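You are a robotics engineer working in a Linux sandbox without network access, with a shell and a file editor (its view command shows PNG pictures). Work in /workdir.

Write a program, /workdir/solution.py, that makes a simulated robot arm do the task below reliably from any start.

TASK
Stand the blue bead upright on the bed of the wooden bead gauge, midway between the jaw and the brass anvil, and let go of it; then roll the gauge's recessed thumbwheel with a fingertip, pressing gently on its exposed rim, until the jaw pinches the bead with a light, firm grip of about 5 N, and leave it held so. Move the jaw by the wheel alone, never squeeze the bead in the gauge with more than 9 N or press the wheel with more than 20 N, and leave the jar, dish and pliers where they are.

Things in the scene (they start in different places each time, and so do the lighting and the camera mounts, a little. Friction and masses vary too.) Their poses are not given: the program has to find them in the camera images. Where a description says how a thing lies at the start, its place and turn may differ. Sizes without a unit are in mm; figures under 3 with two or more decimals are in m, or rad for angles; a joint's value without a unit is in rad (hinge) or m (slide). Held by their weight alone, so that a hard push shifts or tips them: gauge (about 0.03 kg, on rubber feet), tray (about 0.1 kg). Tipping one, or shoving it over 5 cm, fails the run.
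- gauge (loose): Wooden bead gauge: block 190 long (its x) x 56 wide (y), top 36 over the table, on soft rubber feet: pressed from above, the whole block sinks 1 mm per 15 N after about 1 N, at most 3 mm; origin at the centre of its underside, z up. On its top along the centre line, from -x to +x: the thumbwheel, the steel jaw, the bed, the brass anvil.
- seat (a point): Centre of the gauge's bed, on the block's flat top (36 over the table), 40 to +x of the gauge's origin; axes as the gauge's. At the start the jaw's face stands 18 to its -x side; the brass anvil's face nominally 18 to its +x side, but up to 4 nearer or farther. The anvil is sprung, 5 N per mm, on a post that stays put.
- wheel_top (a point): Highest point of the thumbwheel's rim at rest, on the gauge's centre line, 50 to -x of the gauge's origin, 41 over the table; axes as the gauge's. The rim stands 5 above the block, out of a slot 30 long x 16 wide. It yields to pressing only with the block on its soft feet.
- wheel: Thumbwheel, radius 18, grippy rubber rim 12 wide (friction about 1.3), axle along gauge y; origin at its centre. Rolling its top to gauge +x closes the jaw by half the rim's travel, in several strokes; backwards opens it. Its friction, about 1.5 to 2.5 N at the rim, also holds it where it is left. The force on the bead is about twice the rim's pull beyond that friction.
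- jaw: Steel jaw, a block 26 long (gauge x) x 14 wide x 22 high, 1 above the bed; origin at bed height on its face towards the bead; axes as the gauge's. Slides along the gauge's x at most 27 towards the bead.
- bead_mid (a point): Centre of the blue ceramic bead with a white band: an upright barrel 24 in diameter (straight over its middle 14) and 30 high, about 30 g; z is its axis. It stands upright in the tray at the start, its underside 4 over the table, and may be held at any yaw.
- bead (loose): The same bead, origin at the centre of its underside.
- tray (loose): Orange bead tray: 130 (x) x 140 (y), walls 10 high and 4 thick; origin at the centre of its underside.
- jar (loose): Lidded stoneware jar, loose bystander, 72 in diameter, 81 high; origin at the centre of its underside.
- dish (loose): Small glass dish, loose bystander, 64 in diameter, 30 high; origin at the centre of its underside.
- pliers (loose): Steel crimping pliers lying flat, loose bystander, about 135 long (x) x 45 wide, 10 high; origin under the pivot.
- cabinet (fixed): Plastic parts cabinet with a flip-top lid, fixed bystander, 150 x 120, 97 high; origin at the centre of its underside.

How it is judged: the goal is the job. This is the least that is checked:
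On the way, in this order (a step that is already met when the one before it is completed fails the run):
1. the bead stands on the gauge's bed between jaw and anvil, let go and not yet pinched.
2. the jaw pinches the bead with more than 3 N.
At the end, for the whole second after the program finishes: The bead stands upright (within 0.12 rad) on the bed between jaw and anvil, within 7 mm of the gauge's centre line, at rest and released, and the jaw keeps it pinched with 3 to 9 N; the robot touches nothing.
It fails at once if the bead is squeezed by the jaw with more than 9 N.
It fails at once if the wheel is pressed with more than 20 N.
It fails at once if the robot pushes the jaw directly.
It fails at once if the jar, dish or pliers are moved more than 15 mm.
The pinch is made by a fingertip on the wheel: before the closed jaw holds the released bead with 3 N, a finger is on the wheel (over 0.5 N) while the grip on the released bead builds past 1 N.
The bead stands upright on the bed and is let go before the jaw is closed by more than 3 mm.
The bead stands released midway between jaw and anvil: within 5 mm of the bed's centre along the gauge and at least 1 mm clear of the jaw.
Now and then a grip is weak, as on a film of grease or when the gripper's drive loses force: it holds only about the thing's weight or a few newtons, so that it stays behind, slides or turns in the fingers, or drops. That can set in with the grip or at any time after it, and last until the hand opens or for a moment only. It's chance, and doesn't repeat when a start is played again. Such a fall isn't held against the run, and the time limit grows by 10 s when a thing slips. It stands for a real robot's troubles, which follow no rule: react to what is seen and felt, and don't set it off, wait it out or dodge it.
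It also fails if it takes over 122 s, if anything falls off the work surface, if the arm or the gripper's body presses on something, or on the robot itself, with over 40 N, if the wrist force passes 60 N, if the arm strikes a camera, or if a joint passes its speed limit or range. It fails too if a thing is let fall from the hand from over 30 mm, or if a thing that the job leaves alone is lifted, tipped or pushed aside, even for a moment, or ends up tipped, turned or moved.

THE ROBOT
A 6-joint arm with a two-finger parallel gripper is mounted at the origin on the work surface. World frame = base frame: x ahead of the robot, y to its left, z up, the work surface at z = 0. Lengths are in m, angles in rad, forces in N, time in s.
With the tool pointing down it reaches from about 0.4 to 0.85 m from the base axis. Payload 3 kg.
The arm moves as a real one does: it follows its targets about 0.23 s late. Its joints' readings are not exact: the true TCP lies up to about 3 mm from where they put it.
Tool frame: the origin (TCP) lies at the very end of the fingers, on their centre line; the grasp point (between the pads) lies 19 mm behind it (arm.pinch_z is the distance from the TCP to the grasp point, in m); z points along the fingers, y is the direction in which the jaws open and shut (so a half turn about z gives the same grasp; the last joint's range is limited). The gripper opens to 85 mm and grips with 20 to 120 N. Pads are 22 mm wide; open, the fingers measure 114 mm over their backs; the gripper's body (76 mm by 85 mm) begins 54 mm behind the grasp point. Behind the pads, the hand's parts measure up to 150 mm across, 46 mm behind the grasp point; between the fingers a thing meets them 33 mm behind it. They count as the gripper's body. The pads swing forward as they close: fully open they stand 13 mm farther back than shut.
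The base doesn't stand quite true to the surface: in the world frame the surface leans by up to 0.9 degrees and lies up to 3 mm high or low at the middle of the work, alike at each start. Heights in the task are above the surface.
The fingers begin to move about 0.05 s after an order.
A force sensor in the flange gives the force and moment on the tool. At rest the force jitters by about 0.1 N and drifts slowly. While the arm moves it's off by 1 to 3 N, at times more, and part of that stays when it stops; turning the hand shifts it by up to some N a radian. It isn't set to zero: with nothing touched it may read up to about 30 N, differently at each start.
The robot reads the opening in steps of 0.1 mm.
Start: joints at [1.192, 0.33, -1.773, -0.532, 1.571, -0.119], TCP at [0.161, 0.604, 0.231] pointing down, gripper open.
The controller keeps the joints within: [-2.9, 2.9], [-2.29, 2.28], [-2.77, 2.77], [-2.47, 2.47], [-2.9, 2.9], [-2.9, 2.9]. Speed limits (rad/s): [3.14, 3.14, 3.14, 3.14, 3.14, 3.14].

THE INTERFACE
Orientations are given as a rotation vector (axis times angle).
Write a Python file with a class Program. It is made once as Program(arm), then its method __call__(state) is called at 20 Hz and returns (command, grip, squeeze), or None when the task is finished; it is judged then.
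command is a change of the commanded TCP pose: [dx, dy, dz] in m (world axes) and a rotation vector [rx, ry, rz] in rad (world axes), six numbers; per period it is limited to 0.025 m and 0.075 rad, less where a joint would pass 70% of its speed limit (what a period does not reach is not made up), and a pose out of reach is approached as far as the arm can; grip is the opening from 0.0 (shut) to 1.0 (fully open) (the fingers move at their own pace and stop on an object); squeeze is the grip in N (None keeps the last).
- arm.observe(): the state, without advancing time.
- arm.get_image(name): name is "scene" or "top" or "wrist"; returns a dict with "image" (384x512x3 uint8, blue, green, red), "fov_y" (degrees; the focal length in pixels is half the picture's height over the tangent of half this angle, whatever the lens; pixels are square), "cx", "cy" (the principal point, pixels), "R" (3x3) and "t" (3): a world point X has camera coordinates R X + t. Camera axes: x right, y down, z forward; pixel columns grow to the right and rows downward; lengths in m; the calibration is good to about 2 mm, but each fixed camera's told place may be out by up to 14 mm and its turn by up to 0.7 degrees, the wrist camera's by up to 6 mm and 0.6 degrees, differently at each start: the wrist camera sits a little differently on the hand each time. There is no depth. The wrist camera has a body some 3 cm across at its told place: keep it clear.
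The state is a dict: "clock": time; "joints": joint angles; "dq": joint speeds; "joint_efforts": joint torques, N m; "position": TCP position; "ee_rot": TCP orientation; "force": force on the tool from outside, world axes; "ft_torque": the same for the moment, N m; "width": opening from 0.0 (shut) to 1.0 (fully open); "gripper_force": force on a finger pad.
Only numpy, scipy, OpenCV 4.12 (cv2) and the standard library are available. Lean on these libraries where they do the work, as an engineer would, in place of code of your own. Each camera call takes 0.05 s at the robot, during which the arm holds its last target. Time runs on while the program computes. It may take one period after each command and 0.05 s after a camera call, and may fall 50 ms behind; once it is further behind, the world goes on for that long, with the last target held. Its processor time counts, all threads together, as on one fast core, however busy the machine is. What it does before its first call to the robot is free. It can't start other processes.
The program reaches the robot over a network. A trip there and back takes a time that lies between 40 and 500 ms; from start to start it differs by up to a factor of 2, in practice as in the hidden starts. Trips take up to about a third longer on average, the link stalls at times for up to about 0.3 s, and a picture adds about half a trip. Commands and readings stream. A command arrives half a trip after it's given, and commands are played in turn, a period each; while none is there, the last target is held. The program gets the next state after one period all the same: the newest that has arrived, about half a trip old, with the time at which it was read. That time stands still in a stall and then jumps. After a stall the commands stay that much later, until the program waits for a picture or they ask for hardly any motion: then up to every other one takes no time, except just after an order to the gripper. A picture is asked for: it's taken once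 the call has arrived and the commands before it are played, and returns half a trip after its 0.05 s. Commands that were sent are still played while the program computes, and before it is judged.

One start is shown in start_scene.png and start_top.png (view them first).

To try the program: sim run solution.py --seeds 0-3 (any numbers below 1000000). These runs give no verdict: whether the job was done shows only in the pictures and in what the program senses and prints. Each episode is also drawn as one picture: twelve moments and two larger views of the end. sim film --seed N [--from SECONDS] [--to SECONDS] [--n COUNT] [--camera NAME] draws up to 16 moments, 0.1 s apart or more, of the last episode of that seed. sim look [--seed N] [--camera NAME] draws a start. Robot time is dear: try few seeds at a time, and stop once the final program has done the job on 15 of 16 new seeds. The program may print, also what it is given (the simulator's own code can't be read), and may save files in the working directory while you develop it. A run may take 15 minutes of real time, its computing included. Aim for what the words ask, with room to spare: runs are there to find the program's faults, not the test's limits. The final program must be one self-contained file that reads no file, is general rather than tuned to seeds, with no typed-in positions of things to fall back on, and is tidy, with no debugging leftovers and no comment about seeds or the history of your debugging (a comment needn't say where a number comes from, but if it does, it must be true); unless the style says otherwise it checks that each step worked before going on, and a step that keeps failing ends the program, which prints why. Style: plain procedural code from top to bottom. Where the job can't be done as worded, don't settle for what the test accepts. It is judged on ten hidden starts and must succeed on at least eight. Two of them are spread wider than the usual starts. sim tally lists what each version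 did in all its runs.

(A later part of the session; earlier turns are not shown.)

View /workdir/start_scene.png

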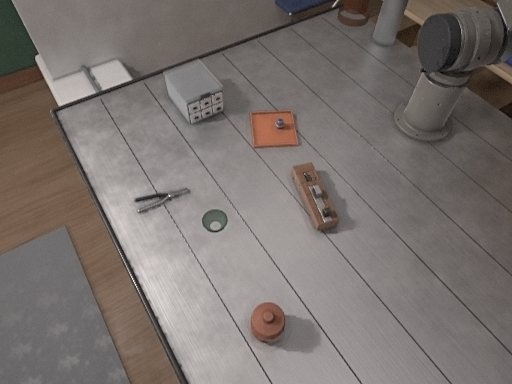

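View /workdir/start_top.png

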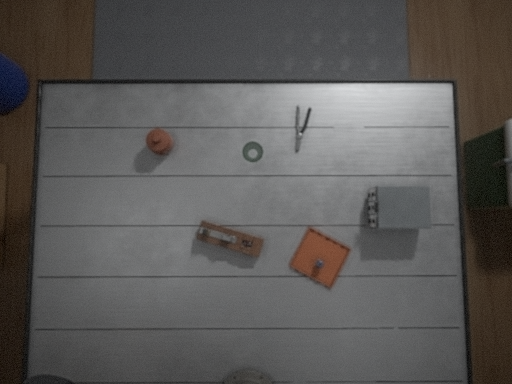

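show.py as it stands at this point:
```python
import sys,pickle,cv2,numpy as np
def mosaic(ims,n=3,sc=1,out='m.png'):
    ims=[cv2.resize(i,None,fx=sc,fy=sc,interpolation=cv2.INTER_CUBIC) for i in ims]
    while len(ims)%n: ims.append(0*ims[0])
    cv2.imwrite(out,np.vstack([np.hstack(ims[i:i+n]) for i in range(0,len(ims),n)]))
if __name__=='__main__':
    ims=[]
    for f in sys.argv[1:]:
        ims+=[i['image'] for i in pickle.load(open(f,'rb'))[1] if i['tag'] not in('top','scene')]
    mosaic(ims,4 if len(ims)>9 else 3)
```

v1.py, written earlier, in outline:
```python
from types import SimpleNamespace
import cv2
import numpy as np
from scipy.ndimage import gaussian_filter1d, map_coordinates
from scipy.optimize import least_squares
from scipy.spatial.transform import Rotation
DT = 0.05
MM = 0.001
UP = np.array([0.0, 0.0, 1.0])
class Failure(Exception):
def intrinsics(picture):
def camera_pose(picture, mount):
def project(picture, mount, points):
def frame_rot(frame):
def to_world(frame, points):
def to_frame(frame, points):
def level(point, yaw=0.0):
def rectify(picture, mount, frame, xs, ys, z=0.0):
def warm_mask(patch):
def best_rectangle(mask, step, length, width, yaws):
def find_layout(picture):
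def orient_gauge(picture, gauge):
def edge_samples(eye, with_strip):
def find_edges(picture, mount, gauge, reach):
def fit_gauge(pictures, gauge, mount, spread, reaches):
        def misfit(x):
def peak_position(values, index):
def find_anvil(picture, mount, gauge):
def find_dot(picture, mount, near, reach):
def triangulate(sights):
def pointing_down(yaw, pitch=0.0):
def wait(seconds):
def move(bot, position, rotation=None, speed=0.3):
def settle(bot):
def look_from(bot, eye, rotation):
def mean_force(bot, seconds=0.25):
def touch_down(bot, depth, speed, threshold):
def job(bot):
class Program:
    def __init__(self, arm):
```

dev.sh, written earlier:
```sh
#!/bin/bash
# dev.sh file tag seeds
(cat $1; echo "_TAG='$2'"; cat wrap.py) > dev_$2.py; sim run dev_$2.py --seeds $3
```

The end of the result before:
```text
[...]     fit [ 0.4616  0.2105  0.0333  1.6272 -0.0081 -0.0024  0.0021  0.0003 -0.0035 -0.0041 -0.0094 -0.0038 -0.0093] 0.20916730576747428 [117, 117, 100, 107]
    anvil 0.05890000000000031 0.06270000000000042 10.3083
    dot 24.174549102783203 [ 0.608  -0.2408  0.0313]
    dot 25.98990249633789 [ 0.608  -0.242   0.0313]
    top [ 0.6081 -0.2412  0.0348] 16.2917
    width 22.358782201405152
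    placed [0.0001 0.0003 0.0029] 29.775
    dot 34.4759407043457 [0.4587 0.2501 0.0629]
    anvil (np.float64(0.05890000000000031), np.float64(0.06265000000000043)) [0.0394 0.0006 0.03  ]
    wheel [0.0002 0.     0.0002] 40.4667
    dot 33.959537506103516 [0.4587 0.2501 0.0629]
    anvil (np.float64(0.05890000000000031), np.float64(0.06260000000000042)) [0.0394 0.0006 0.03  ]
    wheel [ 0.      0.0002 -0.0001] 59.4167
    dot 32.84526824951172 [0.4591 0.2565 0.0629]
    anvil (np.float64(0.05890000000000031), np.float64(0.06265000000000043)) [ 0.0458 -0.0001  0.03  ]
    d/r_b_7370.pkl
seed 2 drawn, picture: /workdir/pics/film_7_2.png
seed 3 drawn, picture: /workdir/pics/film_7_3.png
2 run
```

```bash
cd /workdir; python3 plot.py d/r_b_3402.pkl 41 76 d/r_b_7370.pkl 38 71; cp m.png m2.png; python3 -c "
from show import *
mosaic([i['image'] for f in ('d/r_b_3402.pkl','d/r_b_7370.pkl') for i in pickle.load(open(f,'rb'))[1][-6:]],4)"
```

View /workdir/m2.png

View /workdir/m.png

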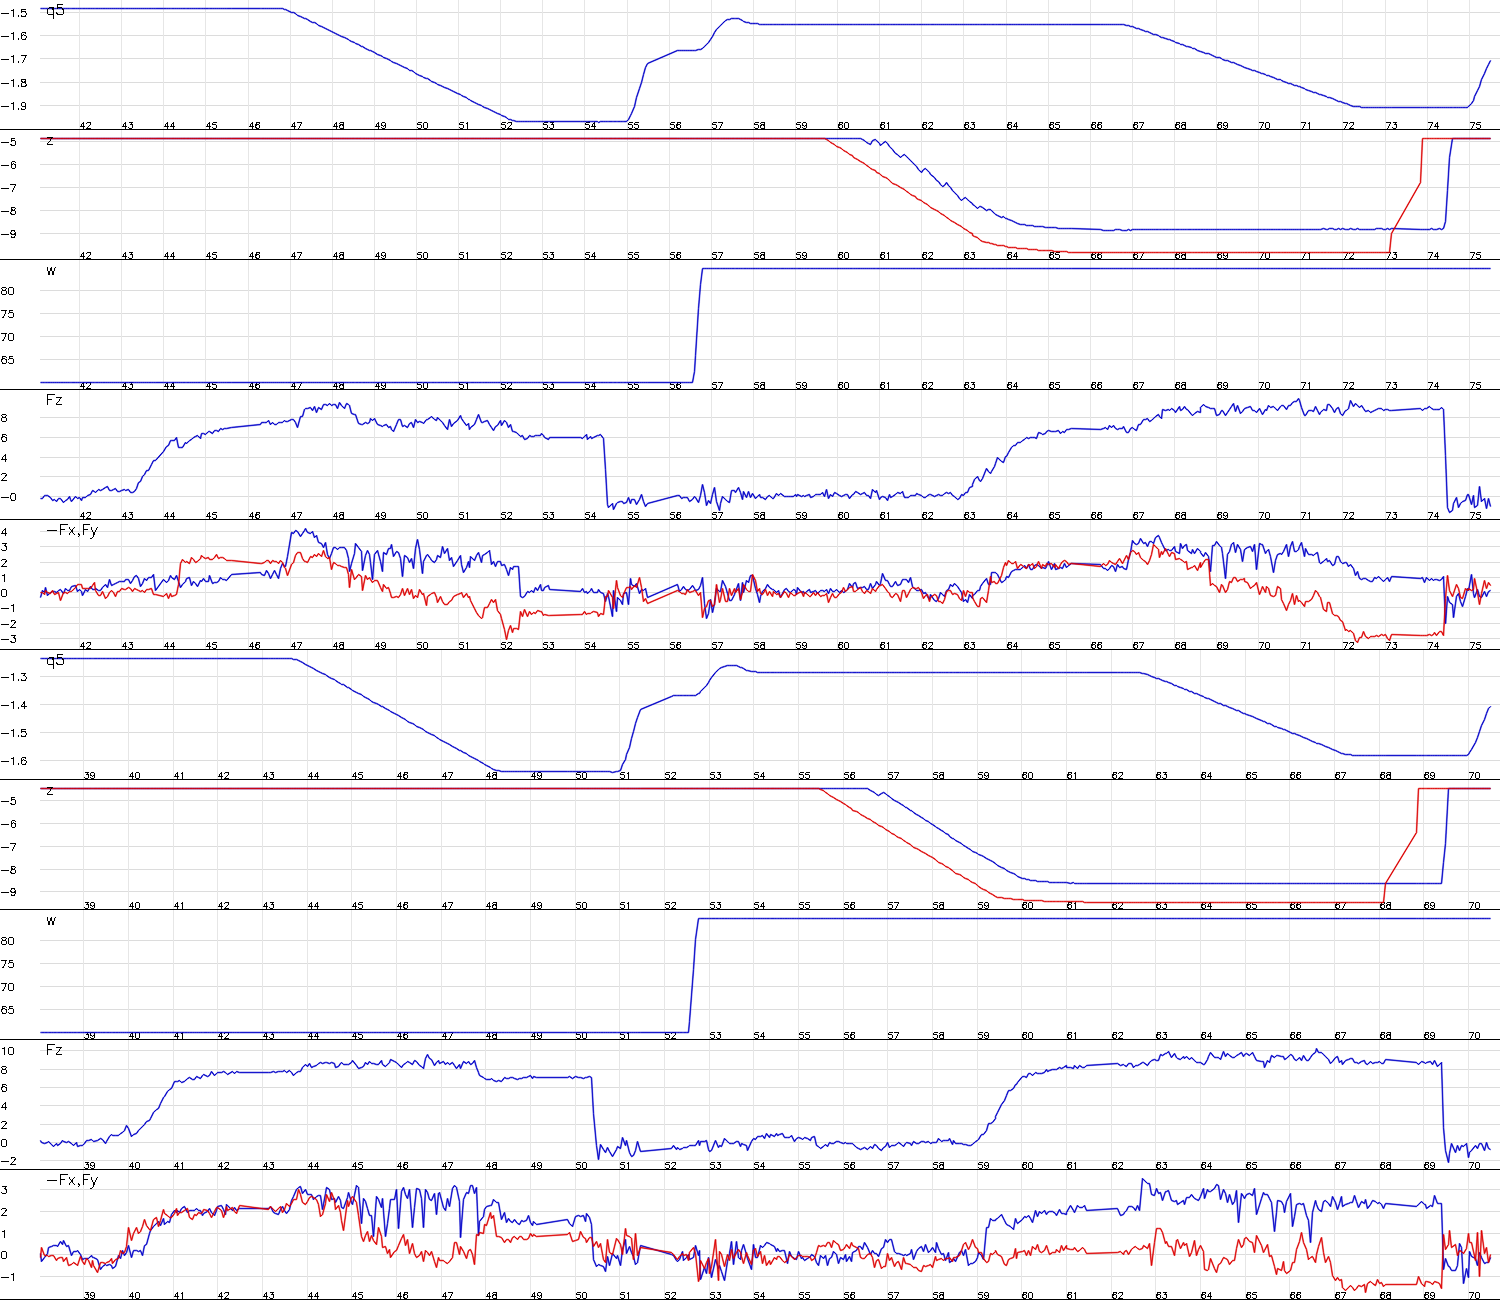

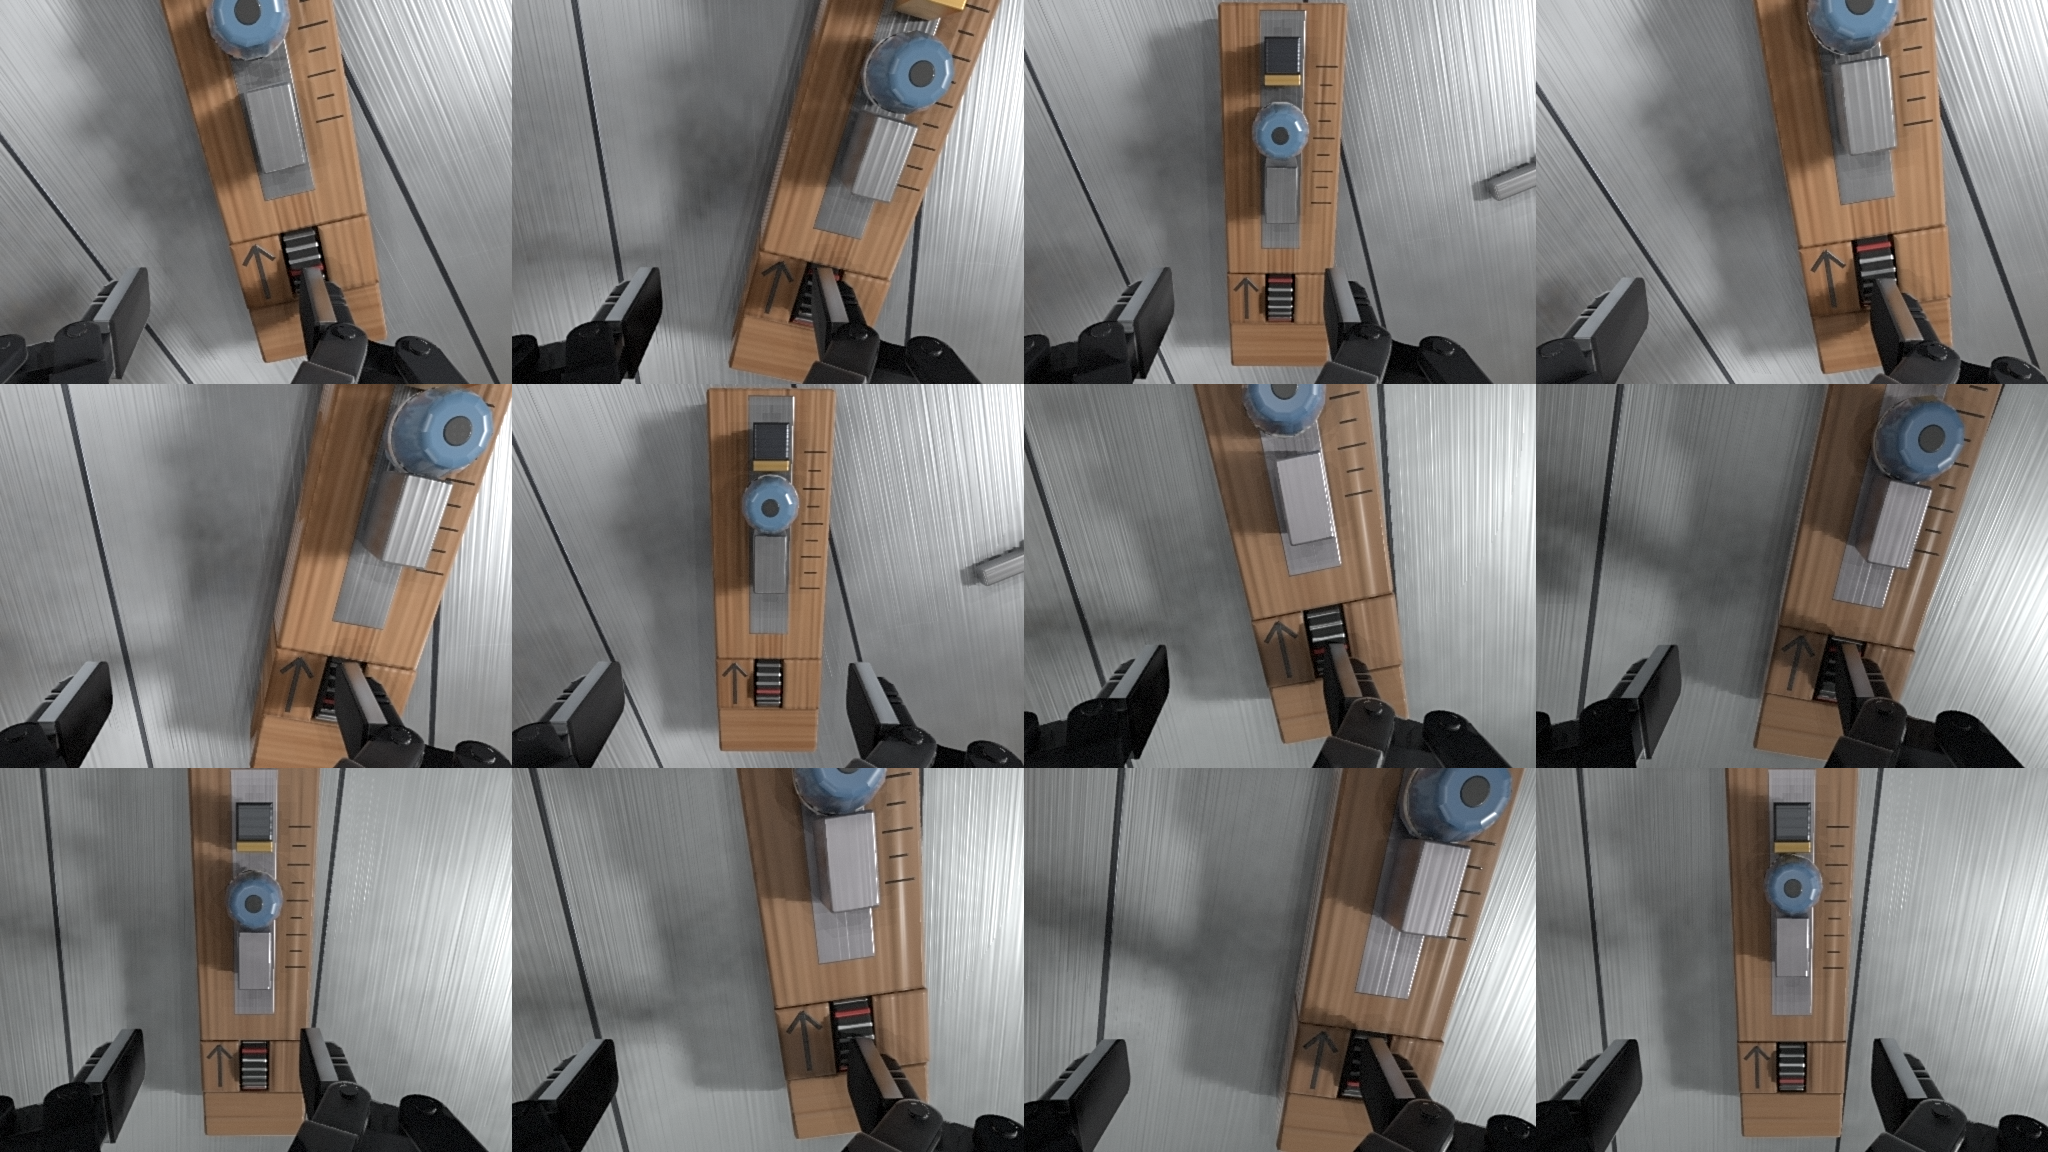

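```bash
cd /workdir; cat > a6.py <<'E'
from v1 import *
import pickle,glob
np.set_printoptions(precision=2,suppress=True,linewidth=200)
def score(picture,mount,near,reach,mode):
    step = 0.4 * MM
    xs = np.arange(-reach - 0.008, reach + 0.008, step)
    patch = cv2.GaussianBlur(rectify(picture, mount, level(near), xs, xs),(0,0),1)
    b=patch[...,0]-patch[...,2]
    blue = np.clip(b, 0, 60)/200 if mode==0 else np.clip(b/(patch[...,0]+patch[...,2]+40),0,.25)
    radius = np.hypot(*np.meshgrid(*[np.arange(-18, 19) * step] * 2))
    dot, ring = radius < 0.0035, (radius > 0.0035) & (radius < 0.007)
    s = cv2.filter2D(blue, -1, ring / ring.sum() - dot / dot.sum())
    _, best, _, (col, row) = cv2.minMaxLoc(s)
    s2=s.copy(); cv2.circle(s2,(col,row),50,0,-1); s3=s.copy(); cv2.circle(s3,(col,row),8,0,-1)
    return best,s3.max(),s2.max()
for f in sorted(glob.glob('d/r_*')):
    log,ims,v=pickle.load(open(f,'rb')); m=v['mount']; print(f)
    for im in ims[5:12]:
        st=im['st']; z=.066 if abs(st['position'][:2]-v['gauge'][:2]).max()<.1 else .033
        if st['width']<.3 and st['width']>.2: z=st['position'][2]+.022
        print(np.array([score(im,m,np.r_[st['position'][:2],z],.13,k) for k in (0,1)]).ravel()*100)
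E
python3 a6.py
```

```text
d/r_a_2980.pkl
[0.77 0.64 0.64 0.91 0.77 0.77]
[12.54  4.22  0.65  7.92  3.6   0.76]
[16.17  4.62  0.58 11.2   3.83  1.23]
[14.65  5.01  1.68 10.48  3.94  1.23]
[8.59 5.03 2.84 9.68 4.75 2.87]
[ 9.67  4.01  3.69 10.13  4.89  3.13]
[19.26  5.96  0.8  12.45  4.46  1.5 ]
d/r_a_9530.pkl
[1.26 0.99 0.99 1.13 1.02 1.02]
[12.17  3.62  1.09  8.73  3.01  1.08]
[14.05  3.36  1.07 10.88  2.68  1.33]
[14.41  4.5   0.95  9.92  3.7   1.81]
[14.24  4.7   0.73  9.11  5.08  1.76]
[12.65  4.25  2.36 10.8   5.51  3.23]
[11.72  3.8   0.97 11.32  3.54  1.41]
d/r_b_3402.pkl
[1.1  1.1  1.06 1.15 1.11 0.86]
[12.    4.12  1.13  6.97  3.51  1.1 ]
[15.23  4.71  1.4  10.94  3.89  1.01]
[14.83  5.08  0.87 13.63  4.68  0.98]
[14.55  4.81  0.96 14.14  5.1   1.23]
[20.63  6.03  1.19 12.84  4.41  1.26]
[14.75  6.84  1.32  9.36  4.82  1.  ]
d/r_b_7370.pkl
[1.02 0.98 0.98 1.86 1.53 1.53]
[11.59  3.87  1.07  7.57  3.43  1.01]
[12.38  4.01  0.9  11.05  3.91  1.33]
[11.11  4.89  0.97 12.48  5.23  1.56]
[ 8.85  2.71  0.83 12.11  4.63  1.4 ]
[16.35  5.14  1.07 11.    4.32  1.46]
[8.48 5.05 1.24 5.65 4.06 1.07]
```

```bash
cd /workdir; cat > solution.py <<'E'
"""Stand the bead in the bead gauge and pinch it with about 5 N by rolling the thumbwheel.

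The top camera finds gauge and tray roughly. Several wrist pictures of the gauge then give its pose
and the wrist camera's true mounting. The bead is found by the dark dot on its top. The wheel is rolled
with one fingertip of the open hand by turning the last joint alone: the big joints, whose friction
would upset the pressing force, stand still. The pinch is read off the sprung anvil in the wrist camera.

job() is the task from top to bottom. It and its steps are generators that set the targets in `bot`
and yield once per control period.
"""
from types import SimpleNamespace

import cv2
import numpy as np
from scipy.ndimage import gaussian_filter1d, map_coordinates
from scipy.optimize import least_squares
from scipy.spatial.transform import Rotation

DT = 0.05
MM = 0.001
UP = np.array([0.0, 0.0, 1.0])

# The gauge, in a frame at the centre of the block's top.
BLOCK_LENGTH, BLOCK_WIDTH, BLOCK_HEIGHT = 0.190, 0.056, 0.036
STRIP_ENDS = (-0.020, 0.092)        # the steel strip along the bed
WHEEL_TOP = np.array([-0.050, 0.0, 0.005])
JAW_START = 0.022
ANVIL_HEIGHT = 0.024
ANVIL_STIFFNESS = 5 / MM
BEAD_RADIUS, BEAD_HEIGHT, TRAY_FLOOR = 0.012, 0.030, 0.004

# The hand.
FULL_OPENING = 0.085
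GRASP_OPENING = 0.048
GRASP_DEPTH = 0.023                 # fingertips below the bead's top
ROLL_OPENING = 0.064
ROLL_RETREAT = 0.006                # how far behind the TCP the fingertips stand at that opening
ROLL_LEAN = 0.06                    # leans the hand so that only the pad's edge is on the rim
LONGEST_STROKE = 0.018

PRESS = 9.0
PINCH, PINCH_GOOD = 5.0, (4.2, 6.3)

# A frame is (x, y, z, yaw, lean about x, lean about y).
# A mount is the camera's error: shift (3) and turn (3) in its own axes, and focal length share (1).
AS_TOLD = np.zeros(7)
SURVEY_SPREAD = np.array([0.05, 0.05, 0.006, 0.2, 0.01, 0.01] + [0.004] * 3 + [0.007] * 3 + [0.003])
SHIFT_SPREAD = np.array([0.01, 0.01, 1e-6, 0.05] + [1e-6] * 9)


class Failure(Exception):
    """A step that cannot be done; it ends the program."""


# ---------------------------------------------------------------- geometry

def level_frame(point, yaw=0.0):
    return np.r_[point, yaw, 0.0, 0.0]


def frame_axes(frame):
    return Rotation.from_euler("zyx", [frame[3], frame[5], frame[4]]).as_matrix()


def to_world(frame, points):
    return np.asarray(points) @ frame_axes(frame).T + frame[:3]


def to_frame(frame, points):
    return (np.asarray(points) - frame[:3]) @ frame_axes(frame)


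def pointing_down(yaw, pitch=0.0):
    return Rotation.from_euler("ZYX", [yaw, pitch, np.pi])


def camera_pose(picture, mount):
    """The camera's rotation (world to camera) and its place."""
    turn = Rotation.from_rotvec(mount[3:6]).as_matrix()
    rotation = turn @ picture["R"]
    return rotation, -rotation.T @ (turn @ picture["t"] + mount[:3])


def project(picture, mount, points):
    rotation, eye = camera_pose(picture, mount)
    focal = (1 + mount[6]) * picture["image"].shape[0] / 2 / np.tan(np.radians(picture["fov_y"]) / 2)
    local = (points - eye) @ rotation.T
    return local[..., :2] / local[..., 2:] * focal + [picture["cx"], picture["cy"]]


def rectify(picture, mount, frame, xs, ys, z=0.0):
    """The picture resampled on a plane of the frame: columns are xs, rows are ys."""
    grid = np.dstack([*np.meshgrid(xs, ys), np.full((len(ys), len(xs)), z)])
    pixels = project(picture, mount, to_world(frame, grid)).astype(np.float32)
    return cv2.remap(picture["image"].astype(np.float32), pixels, None, cv2.INTER_CUBIC)


def triangulate(sights):
    """The point nearest to some lines of sight, each given as (eye, a point on it)."""
    rays = [(point - eye) / np.linalg.norm(point - eye) for eye, point in sights]
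    across = [np.eye(3) - np.outer(ray, ray) for ray in rays]
    return np.linalg.solve(sum(across), sum(a @ eye for a, (eye, _) in zip(across, sights)))


# ---------------------------------------------------------------- vision

def warm_mask(patch):
    """1 on wood and orange, 0 on the grey table."""
    warmth = cv2.GaussianBlur((patch[..., 2] - patch[..., 0]) / (patch[..., 2] + patch[..., 0] + 10), (0, 0), 1)
    return np.clip((warmth - np.median(warmth) - 0.05) / 0.1, 0, 1)


def find_rectangle(name, mask, xs, ys, length, width, degrees):
    """x, y and yaw of the rectangle whose outline fits the mask best."""
    step = xs[1] - xs[0]
    half = int((np.hypot(length, width) / 2 + 0.02) / step)
    x, y = np.meshgrid(*[np.arange(-half, half + 1) * step] * 2)
    fits = []
    for yaw in np.radians(degrees):
        c, s = np.cos(yaw), np.sin(yaw)
        beyond = np.maximum(abs(c * x + s * y) - length / 2, abs(c * y - s * x) - width / 2)
        inner, outer = (beyond < 0) & (beyond > -0.016), (beyond >= 0) & (beyond < 0.014)
        scores = cv2.filter2D(mask, -1, inner / inner.sum() - outer / outer.sum(), borderType=cv2.BORDER_CONSTANT)
        _, score, _, (column, row) = cv2.minMaxLoc(scores)
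        fits.append((score, xs[column], ys[row], yaw))
    if max(fits)[0] < 0.3:
        raise Failure(f"the {name} is not to be seen")
    return max(fits)[1:]


def find_layout(picture):
    """The tray's centre and the gauge's frame (up to a half turn), roughly, within the arm's reach."""
    xs, ys = np.arange(0.25, 0.9, 4 * MM), np.arange(-0.55, 0.55, 4 * MM)
    mask = warm_mask(rectify(picture, AS_TOLD, level_frame(0.02 * UP), xs, ys))
    tray_x, tray_y, _ = find_rectangle("tray", mask, xs, ys, 0.135, 0.135, np.arange(0, 90, 8))
    mask[np.hypot(xs - tray_x, ys[:, None] - tray_y) < 0.07] = 0
    x, y, yaw = find_rectangle("gauge", mask, xs, ys, BLOCK_LENGTH, BLOCK_WIDTH, np.arange(0, 180, 5))
    return np.array([tray_x, tray_y, 0.0]), level_frame([x, y, BLOCK_HEIGHT], yaw)


def orient_gauge(picture, gauge):
    """A better frame from a wrist picture, with +x at the end that the steel strip runs to."""
    xs, ys = np.arange(-0.15, 0.15, 2 * MM), np.arange(-0.09, 0.09, 2 * MM)
    mask = warm_mask(rectify(picture, AS_TOLD, gauge, xs, ys))
    x, y, turn = find_rectangle("gauge", mask, xs, ys, BLOCK_LENGTH, BLOCK_WIDTH, np.arange(-10, 11, 2))
    gauge = level_frame(to_world(gauge, [x, y, 0]), gauge[3] + turn)
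    wood = warm_mask(rectify(picture, AS_TOLD, gauge, xs, ys))[abs(ys) < 0.005].mean(0)
    if wood[abs(xs - 0.08) < 0.01].mean() > wood[abs(xs + 0.08) < 0.01].mean():
        gauge[3] += np.pi
    return gauge


def wood_outline(eye, with_strip):
    """Points on those edges of the wooden top that the eye sees against grey, and normals off the wood."""
    samples = []
    for side in (1, -1):
        if side * eye[1] < BLOCK_WIDTH / 2:
            samples += [([x, side * BLOCK_WIDTH / 2, 0], [0, side, 0]) for x in np.linspace(-0.09, 0.09, 37)]
        if side * eye[0] < BLOCK_LENGTH / 2:
            samples += [([side * BLOCK_LENGTH / 2, y, 0], [side, 0, 0]) for y in np.linspace(-0.024, 0.024, 17)]
    if with_strip and eye[0] < 0.08:
        samples += [([STRIP_ENDS[0], y, 0], [1, 0, 0]) for y in np.linspace(-0.008, 0.008, 9)]
    if with_strip and eye[0] > 0.05:
        samples += [([STRIP_ENDS[1], y, 0], [-1, 0, 0]) for y in np.linspace(-0.008, 0.008, 9)]
    return np.array(samples, float).transpose(1, 0, 2)


def find_edges(picture, mount, gauge, reach):
    """Outline points, their tangents, and the pixels where the wood really ends within reach of them."""
    image = picture["image"].astype(np.float32)
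    points, normals = wood_outline(to_frame(gauge, camera_pose(picture, mount)[1]), reach < 4 * MM)
    offsets = np.arange(-reach - MM, reach + MM, 0.1 * MM)
    pixels = project(picture, mount, to_world(gauge, points[:, None] + offsets[:, None] * normals[:, None]))
    warmth = map_coordinates(image[..., 2] - image[..., 0], [pixels[..., 1], pixels[..., 0]], order=1, cval=np.nan)
    fall = np.nan_to_num(-gaussian_filter1d(warmth, 8, order=1))
    peak = fall.argmax(1)
    good = (fall.max(1) > 0.5) & np.isfinite(warmth).all(1) & (abs(offsets[peak]) < reach)
    if good.sum() < 25:
        raise Failure("the gauge's edges are not to be seen")
    return points[good], np.cross(normals[good], UP), pixels[good, peak[good]]


def fit_gauge(pictures, gauge, mount, spread, reaches):
    """Gauge frame and camera mount that fit the pictures' edges, each free to change by about its spread."""
    prior = guess = np.r_[gauge, mount]

    def misfit(x, edges):
        errors = [0.5 * (x - prior) / spread]
        for picture, (points, tangents, found) in zip(pictures, edges):
            a, b = project(picture, x[6:], to_world(x[:6], [points, points + MM * tangents]))
            along, off = (b - a).T, (found - a).T
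            errors.append((off[0] * along[1] - off[1] * along[0]) / np.hypot(*along))
        return np.concatenate(errors)

    for reach in reaches:
        edges = [find_edges(picture, guess[6:], guess[:6], reach) for picture in pictures]
        fit = least_squares(misfit, guess, args=(edges,), loss="soft_l1", f_scale=0.5, x_scale=spread, max_nfev=15)
        guess = fit.x
    if np.median(abs(fit.fun)) > 1.0:
        raise Failure("the gauge's outline does not fit the pictures")
    return guess[:6], guess[6:]


def find_anvil(picture, mount, gauge):
    """Gauge x of the anvil's face, and the length of brass that stands out of its post."""
    xs, ys = np.arange(0.049, 0.072, 0.02 * MM), np.linspace(-0.0055, 0.0055, 23)
    blue, _, red = rectify(picture, mount, gauge, xs, ys, ANVIL_HEIGHT).mean(0).T
    slope = gaussian_filter1d(red - blue, 15, order=1)
    face, post = xs[slope.argmax()], xs[slope.argmin()]
    if not 1.5 * MM < post - face < 5.5 * MM:
        raise Failure("the brass anvil is not to be seen")
    return face, post - face


def find_dot(picture, mount, near, reach):
    """The line of sight to the dark dot on the bead's top, as (eye, its point level with near), or None."""
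    step = 0.25 * MM if reach < 0.04 else 0.5 * MM
    xs = np.arange(-reach - 0.008, reach + 0.008, step)
    patch = rectify(picture, mount, level_frame(near), xs, xs)
    blueness = np.clip(patch[..., 0] - patch[..., 2], 0, 60)
    half = round(0.007 / step)
    x, y = np.meshgrid(*[np.arange(-half, half + 1) * step] * 2)
    dot = np.hypot(x, y) < 0.0035
    ring = ~dot & (np.hypot(x, y) < 0.007)
    quarters = [ring & (a * x > 0) & (b * y > 0) for a in (1, -1) for b in (1, -1)]
    contrast = np.array([cv2.filter2D(blueness, -1, q / q.sum() - dot / dot.sum()) for q in quarters])
    _, score, _, (column, row) = cv2.minMaxLoc(contrast.mean(0) * (contrast.min(0) > 5))
    if score < 10:
        return None
    return camera_pose(picture, mount)[1], near + [xs[column], xs[row], 0]


# ---------------------------------------------------------------- motion

def wait(seconds):
    for _ in range(round(seconds / DT)):
        yield


def move(bot, position, rotation=None, speed=0.3):
    """Take the target smoothly along a straight line."""
    start, start_rotation = bot.position, bot.rotation
    shift = position - start
    turn = np.zeros(3) if rotation is None else (rotation * start_rotation.inv()).as_rotvec()
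    distance, angle = np.linalg.norm(shift), np.linalg.norm(turn)
    seconds = max(1.5 * distance / speed, 1.5 * angle / 1.3, np.sqrt(6 * distance / 0.8), np.sqrt(angle), 0.2)
    for u in np.linspace(0, 1, int(seconds / DT) + 2)[1:]:
        share = u * u * (3 - 2 * u)
        bot.position = start + share * shift
        bot.rotation = Rotation.from_rotvec(share * turn) * start_rotation
        yield


def settle(bot):
    """Wait until the readings show the arm at rest at its target."""
    track = []
    for _ in range(round(4 / DT)):
        now, position = bot.state["clock"], bot.state["position"]
        track.append((now, position))
        earlier = [p for t, p in track if t < now - 0.14]
        arrived = np.linalg.norm(position - bot.position) < 2.5 * MM
        if arrived and earlier and np.linalg.norm(position - earlier[-1]) < 0.12 * MM:
            return
        yield
    raise Failure("the arm does not reach its target")


def mean_force(bot):
    readings = []
    for _ in range(5):
        readings.append(bot.state["force"])
        yield
    return np.mean(readings, 0)


def feel_down(bot, depth, speed):
    """Lower the hand until it touches. Gives the force read before, or None if nothing is met."""
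    yield from settle(bot)
    zero = yield from mean_force(bot)
    for _ in range(round(depth / speed / DT)):
        if bot.state["force"][2] - zero[2] > 2.2:
            return zero
        bot.position = bot.position - speed * DT * UP
        yield
    return None


def photograph(bot):
    yield from wait(0.45)
    return bot.arm.get_image("wrist")


def look_from(bot, eye, rotation):
    yield from move(bot, eye - rotation.apply(bot.eye), rotation)
    return (yield from photograph(bot))


def hand_yaw(bot, point, yaw):
    """The yaw, or a half turn from it if that keeps the last joint well inside its range over the point."""
    here, there = np.arctan2(bot.position[1], bot.position[0]), np.arctan2(point[1], point[0])
    joint = bot.arm.observe()["joints"][5] + (there - here) - (yaw - bot.rotation.as_euler("ZYX")[0])
    return yaw if np.cos(joint) > np.cos(2.3) else yaw + np.pi


# ---------------------------------------------------------------- the steps

def survey_gauge(bot, gauge):
    """Fit the gauge and the camera mount to pictures with the hand turned, tilted and lowered."""
    pictures = [(yield from look_from(bot, to_world(gauge, [0, 0, 0.26]), pointing_down(gauge[3] - np.pi / 2, -0.25)))]
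    gauge, _ = fit_gauge(pictures, orient_gauge(pictures[0], gauge), AS_TOLD, SURVEY_SPREAD, [8 * MM])
    bot.yaw = hand_yaw(bot, to_world(gauge, WHEEL_TOP), gauge[3])
    ahead = np.cos(bot.yaw - gauge[3])
    for x, height, pitch in ((0.0, 0.27, -0.33), (0.085, 0.2, 0.1)):
        eye = to_world(gauge, [ahead * x, 0, height])
        pictures.append((yield from look_from(bot, eye, pointing_down(bot.yaw, pitch))))
    bot.gauge = gauge
    pictures.append((yield from look_at_anvil(bot)))
    gauge = level_frame([*gauge[:2], BLOCK_HEIGHT], gauge[3])
    bot.gauge, bot.mount = fit_gauge(pictures, gauge, AS_TOLD, SURVEY_SPREAD, [14 * MM, 3 * MM, 2 * MM])
    bot.yaw = bot.gauge[3] + (0 if ahead > 0 else np.pi)
    return find_anvil(pictures[-1], bot.mount, bot.gauge)[0]


def look_at_anvil(bot):
    return (yield from look_from(bot, to_world(bot.gauge, [0.06, 0, 0.195]), pointing_down(bot.yaw, -0.1)))


def inspect_gauge(bot):
    """Follow any shift of the gauge. Gives the anvil's face, its brass length and the bead's top (or None)."""
    picture = yield from look_at_anvil(bot)
    bot.gauge, _ = fit_gauge([picture], bot.gauge, bot.mount, SHIFT_SPREAD, [8 * MM, 2 * MM])
    face, brass = find_anvil(picture, bot.mount, bot.gauge)
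    sight = find_dot(picture, bot.mount, to_world(bot.gauge, [0.04, 0, BEAD_HEIGHT]), 0.02)
    return face, brass, sight and to_frame(bot.gauge, sight[1])


def find_bead(bot, near, yaw):
    """The top of the upright bead, seen from high up and from just over it, where the hand stays."""
    picture = yield from look_from(bot, near + 0.25 * UP, pointing_down(yaw, -0.25))
    far_sight = find_dot(picture, bot.mount, near, 0.1)
    if far_sight is None:
        return None
    yield from move(bot, far_sight[1] + 0.02 * UP, pointing_down(yaw))
    close_sight = find_dot((yield from photograph(bot)), bot.mount, far_sight[1], 0.025)
    return close_sight and triangulate([far_sight, close_sight])


def holds_bead(bot):
    return 0.019 < bot.state["width"] * FULL_OPENING < 0.032


def pick_bead(bot, top):
    yield from move(bot, top + 0.015 * UP)
    yield from move(bot, top - GRASP_DEPTH * UP, speed=0.08)
    yield from wait(0.4)
    bot.grip = 0.0
    yield from wait(0.6)


def place_bead(bot, seat):
    """Carry the bead over the seat and stand it there. False if it is lost on the way."""
    over = seat + (BEAD_HEIGHT - GRASP_DEPTH + 0.04) * UP
    yield from move(bot, np.r_[bot.position[:2], over[2]], speed=0.15)
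    yield from move(bot, over, pointing_down(bot.yaw), speed=0.25)
    sight = find_dot((yield from photograph(bot)), bot.mount, over + GRASP_DEPTH * UP, 0.02)
    bot.state = bot.arm.observe()
    if sight is None or not holds_bead(bot):
        return False
    eye, dot = (point - bot.state["position"] for point in sight)
    top_height = dot[2] + (eye[2] - dot[2]) * -(dot[:2] @ eye[:2]) / ((eye - dot)[:2] @ eye[:2])
    print("held", top_height)
    yield from move(bot, seat + (BEAD_HEIGHT - min(top_height, GRASP_DEPTH) + 0.005) * UP, speed=0.06)
    yield from feel_down(bot, 0.011, 0.002)
    print("placed", bot.state["position"] - seat, bot.state["clock"])
    bot.grip = GRASP_OPENING / FULL_OPENING
    yield from wait(0.5)
    yield from move(bot, over, speed=0.15)
    return True


def roll_wheel(bot, travel):
    """One stroke of the fingertip: this much rim travel, forwards if positive."""
    side = np.sign(to_frame(bot.gauge, np.zeros(3))[1])
    radius = ROLL_OPENING / 2
    leaning = Rotation.from_rotvec(-side * ROLL_LEAN * frame_axes(bot.gauge)[:, 0]) * pointing_down(bot.yaw)
    contact = to_world(bot.gauge, WHEEL_TOP)
    axis = leaning.apply(-UP)
    hand = contact + side * radius * np.cross(axis, frame_axes(bot.gauge)[:, 0]) - ROLL_RETREAT * axis

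    def turned(rolled):
        return Rotation.from_rotvec(side * np.arcsin(np.tanh((rolled - travel / 2) / radius)) * axis) * leaning

    yield from move(bot, hand + 0.04 * UP, turned(-np.sign(travel) * 2 * MM))
    yield from move(bot, hand + bot.wheel_clearance * UP, turned(0), speed=0.08)
    zero = yield from feel_down(bot, 0.01, 0.0012)
    if zero is None:
        raise Failure("the fingertip does not meet the wheel")
    bot.wheel_clearance = bot.state["position"][2] - hand[2] + 1.2 * MM
    print("wheel", bot.state["position"] - hand, bot.state["clock"], "travel", travel)
    for _ in range(round(1.5 / DT)):
        bot.position = bot.position + 0.09 * MM * (bot.state["force"][2] - zero[2] - PRESS) * DT * UP
        yield
    rolled = 0.0
    while rolled < abs(travel):
        speed = 1.5 * MM if abs(travel) - rolled < 3.5 * MM else 5 * MM
        rolled = min(rolled + speed * DT, abs(travel))
        bot.rotation = turned(np.sign(travel) * rolled)
        yield
    yield from wait(1.5)
    yield from move(bot, bot.position + 0.04 * UP)


def job(bot):
    bot.eye = bot.rotation.inv().apply(camera_pose(bot.arm.get_image("wrist"), AS_TOLD)[1] - bot.position)
    tray, gauge = find_layout(bot.arm.get_image("top"))
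    face = yield from survey_gauge(bot, gauge)
    print(bot.gauge, bot.mount, face, bot.state["clock"])

    middle = (JAW_START + face) / 2
    bot.grip = GRASP_OPENING / FULL_OPENING
    yield from move(bot, bot.position + 0.03 * UP)
    top = yield from find_bead(bot, tray + (TRAY_FLOOR + BEAD_HEIGHT) * UP, hand_yaw(bot, tray, bot.yaw))
    print("top", top, bot.state["clock"])
    yield from pick_bead(bot, top)
    if not (yield from place_bead(bot, to_world(bot.gauge, [middle, 0, 0]))):
        raise Failure("lost")
    face, free_brass, bead = yield from inspect_gauge(bot)
    print("inspect", face, free_brass, bead, middle, bot.state["clock"])

    bot.grip = ROLL_OPENING / FULL_OPENING
    travel = min(2 * (face - JAW_START - 2 * BEAD_RADIUS - 1.5 * MM), LONGEST_STROKE)
    for _ in range(4):
        yield from roll_wheel(bot, travel)
        now, brass, bead = yield from inspect_gauge(bot)
        pinch = (free_brass - brass) * ANVIL_STIFFNESS
        print("inspect", now, brass, bead, "pinch", pinch, (now - face) * ANVIL_STIFFNESS, bot.state["clock"])
        if PINCH_GOOD[0] < pinch < PINCH_GOOD[1]:
            return
        if pinch > 1:
            travel = 2 * (PINCH - pinch) / ANVIL_STIFFNESS
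        else:
            travel = min(2 * (max(face - bead[0] - BEAD_RADIUS, 0) + PINCH / ANVIL_STIFFNESS), LONGEST_STROKE)


class Program:
    def __init__(self, arm):
        state = arm.observe()
        self.bot = SimpleNamespace(arm=arm, state=state, position=np.array(state["position"]),
                                   rotation=Rotation.from_rotvec(state["ee_rot"]), grip=1.0, wheel_clearance=4 * MM)
        self.steps = job(self.bot)

    def __call__(self, state):
        bot = self.bot
        bot.state = state
        position, rotation = bot.position, bot.rotation
        try:
            next(self.steps)
        except StopIteration:
            return None
        except Failure as failure:
            print("Stopped:", failure)
            return None
        return np.r_[bot.position - position, (bot.rotation * rotation.inv()).as_rotvec()], bot.grip, 30.0
E
sed -i 's/sight and to_frame(bot.gauge, sight\[1\])/sight and to_frame(bot.gauge, sight[1])/' solution.py
./dev.sh solution.py c 4-5
```

```text
seed 4: ran (88.39 s, 0.29 s of it while the program computed)
  peaks (forces smoothed over 0.04 s; joint_speed as a share of its limit): {'wrist_N': 12.16, 'joint_speed': 0.46}
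  printed:
    [ 0.538  -0.0583  0.0343  1.2799 -0.0059  0.0016] [ 0.0018 -0.0026  0.0029 -0.0048 -0.0081 -0.0041 -0.012 ] 0.05783999999999964 11.4667
    top [0.5879 0.2676 0.0331] 16.5167
    held 0.021541740107717314
    placed [0.     0.0002 0.009 ] 28.0917
    inspect 0.05793999999999964 0.003899999999999841 [0.0395 0.0009 0.03  ] 0.03991999999999982 30.2
    wheel [ 0.0001  0.0001 -0.0009] 39.175 travel 0.018
    inspect 0.05789999999999964 0.00391999999999984 [0.0418 0.0008 0.03  ] pinch -0.09999999999999593 -0.19999999999999185 49.075
    wheel [ 0.0002  0.0002 -0.0005] 54.575 travel 0.010190088300940972
    inspect 0.05815999999999963 0.0038199999999998444 [0.0462 0.0011 0.03  ] pinch 0.3999999999999837 1.0999999999999552 62.8833
    wheel [ 0.0003  0.0001 -0.0005] 68.9583 travel 0.002
    inspect 0.05865999999999961 0.003359999999999863 [0.0468 0.001  0.03  ] pinch 2.69999999999989 3.599999999999853 74.8
    wheel [ 0.0003  0.0001 -0.0004] 80.8917 travel 0.0009200000000000439
    inspect 0.05867999999999961 0.003359999999999863 [0.0468 0.001  0.03  ] pinch 2.69999999999989 3.699999999999849 86.2
    d/r_c_6892.pkl
seed 5: ran (91.14 s, 0.29 s of it while the program computed)
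  peaks (forces smoothed over 0.04 s; joint_speed as a share of its limit): {'wrist_N': 12.58, 'joint_speed': 0.47}
  printed:
    [ 0.4901  0.0768  0.0358  1.4191  0.0034 -0.0045] [ 0.0031 -0.0069  0.0034 -0.0098 -0.0061  0.0035 -0.0065] 0.061219999999999504 11.1
    top [ 0.6203 -0.259   0.0368] 16.8083
    held 0.023854476027499693
    placed [0.0001 0.0003 0.0093] 28.4
    inspect 0.06113999999999951 0.003979999999999838 [0.0407 0.0006 0.03  ] 0.04160999999999975 30.4917
    wheel [ 0.0002  0.0002 -0.0022] 40.725 travel 0.018
    inspect 0.06109999999999951 0.0039399999999998395 [0.0422 0.0006 0.03  ] pinch 0.19999999999999185 -0.19999999999999185 50.625
    wheel [ 0.0002  0.0002 -0.0023] 56.8833 travel 0.015905872719480456
    inspect 0.06151999999999949 0.00367999999999985 [0.0494 0.0012 0.03  ] pinch 1.499999999999939 1.8999999999999226 66.3583
    wheel [ 0.0003  0.0002 -0.0018] 71.975 travel 0.0014000000000000245
    inspect 0.06183999999999948 0.003459999999999852 [0.0497 0.0012 0.03  ] pinch 2.5999999999999286 3.4999999999998574 77.575
    wheel [ 0.0003  0.0002 -0.0018] 83.5833 travel 0.0009600000000000285
    Stopped: the brass anvil is not to be seen
    d/r_c_4765.pkl
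seed 4 drawn, picture: /workdir/pics/film_9_4.png
seed 5 drawn, picture: /workdir/pics/film_9_5.png
2 run
```

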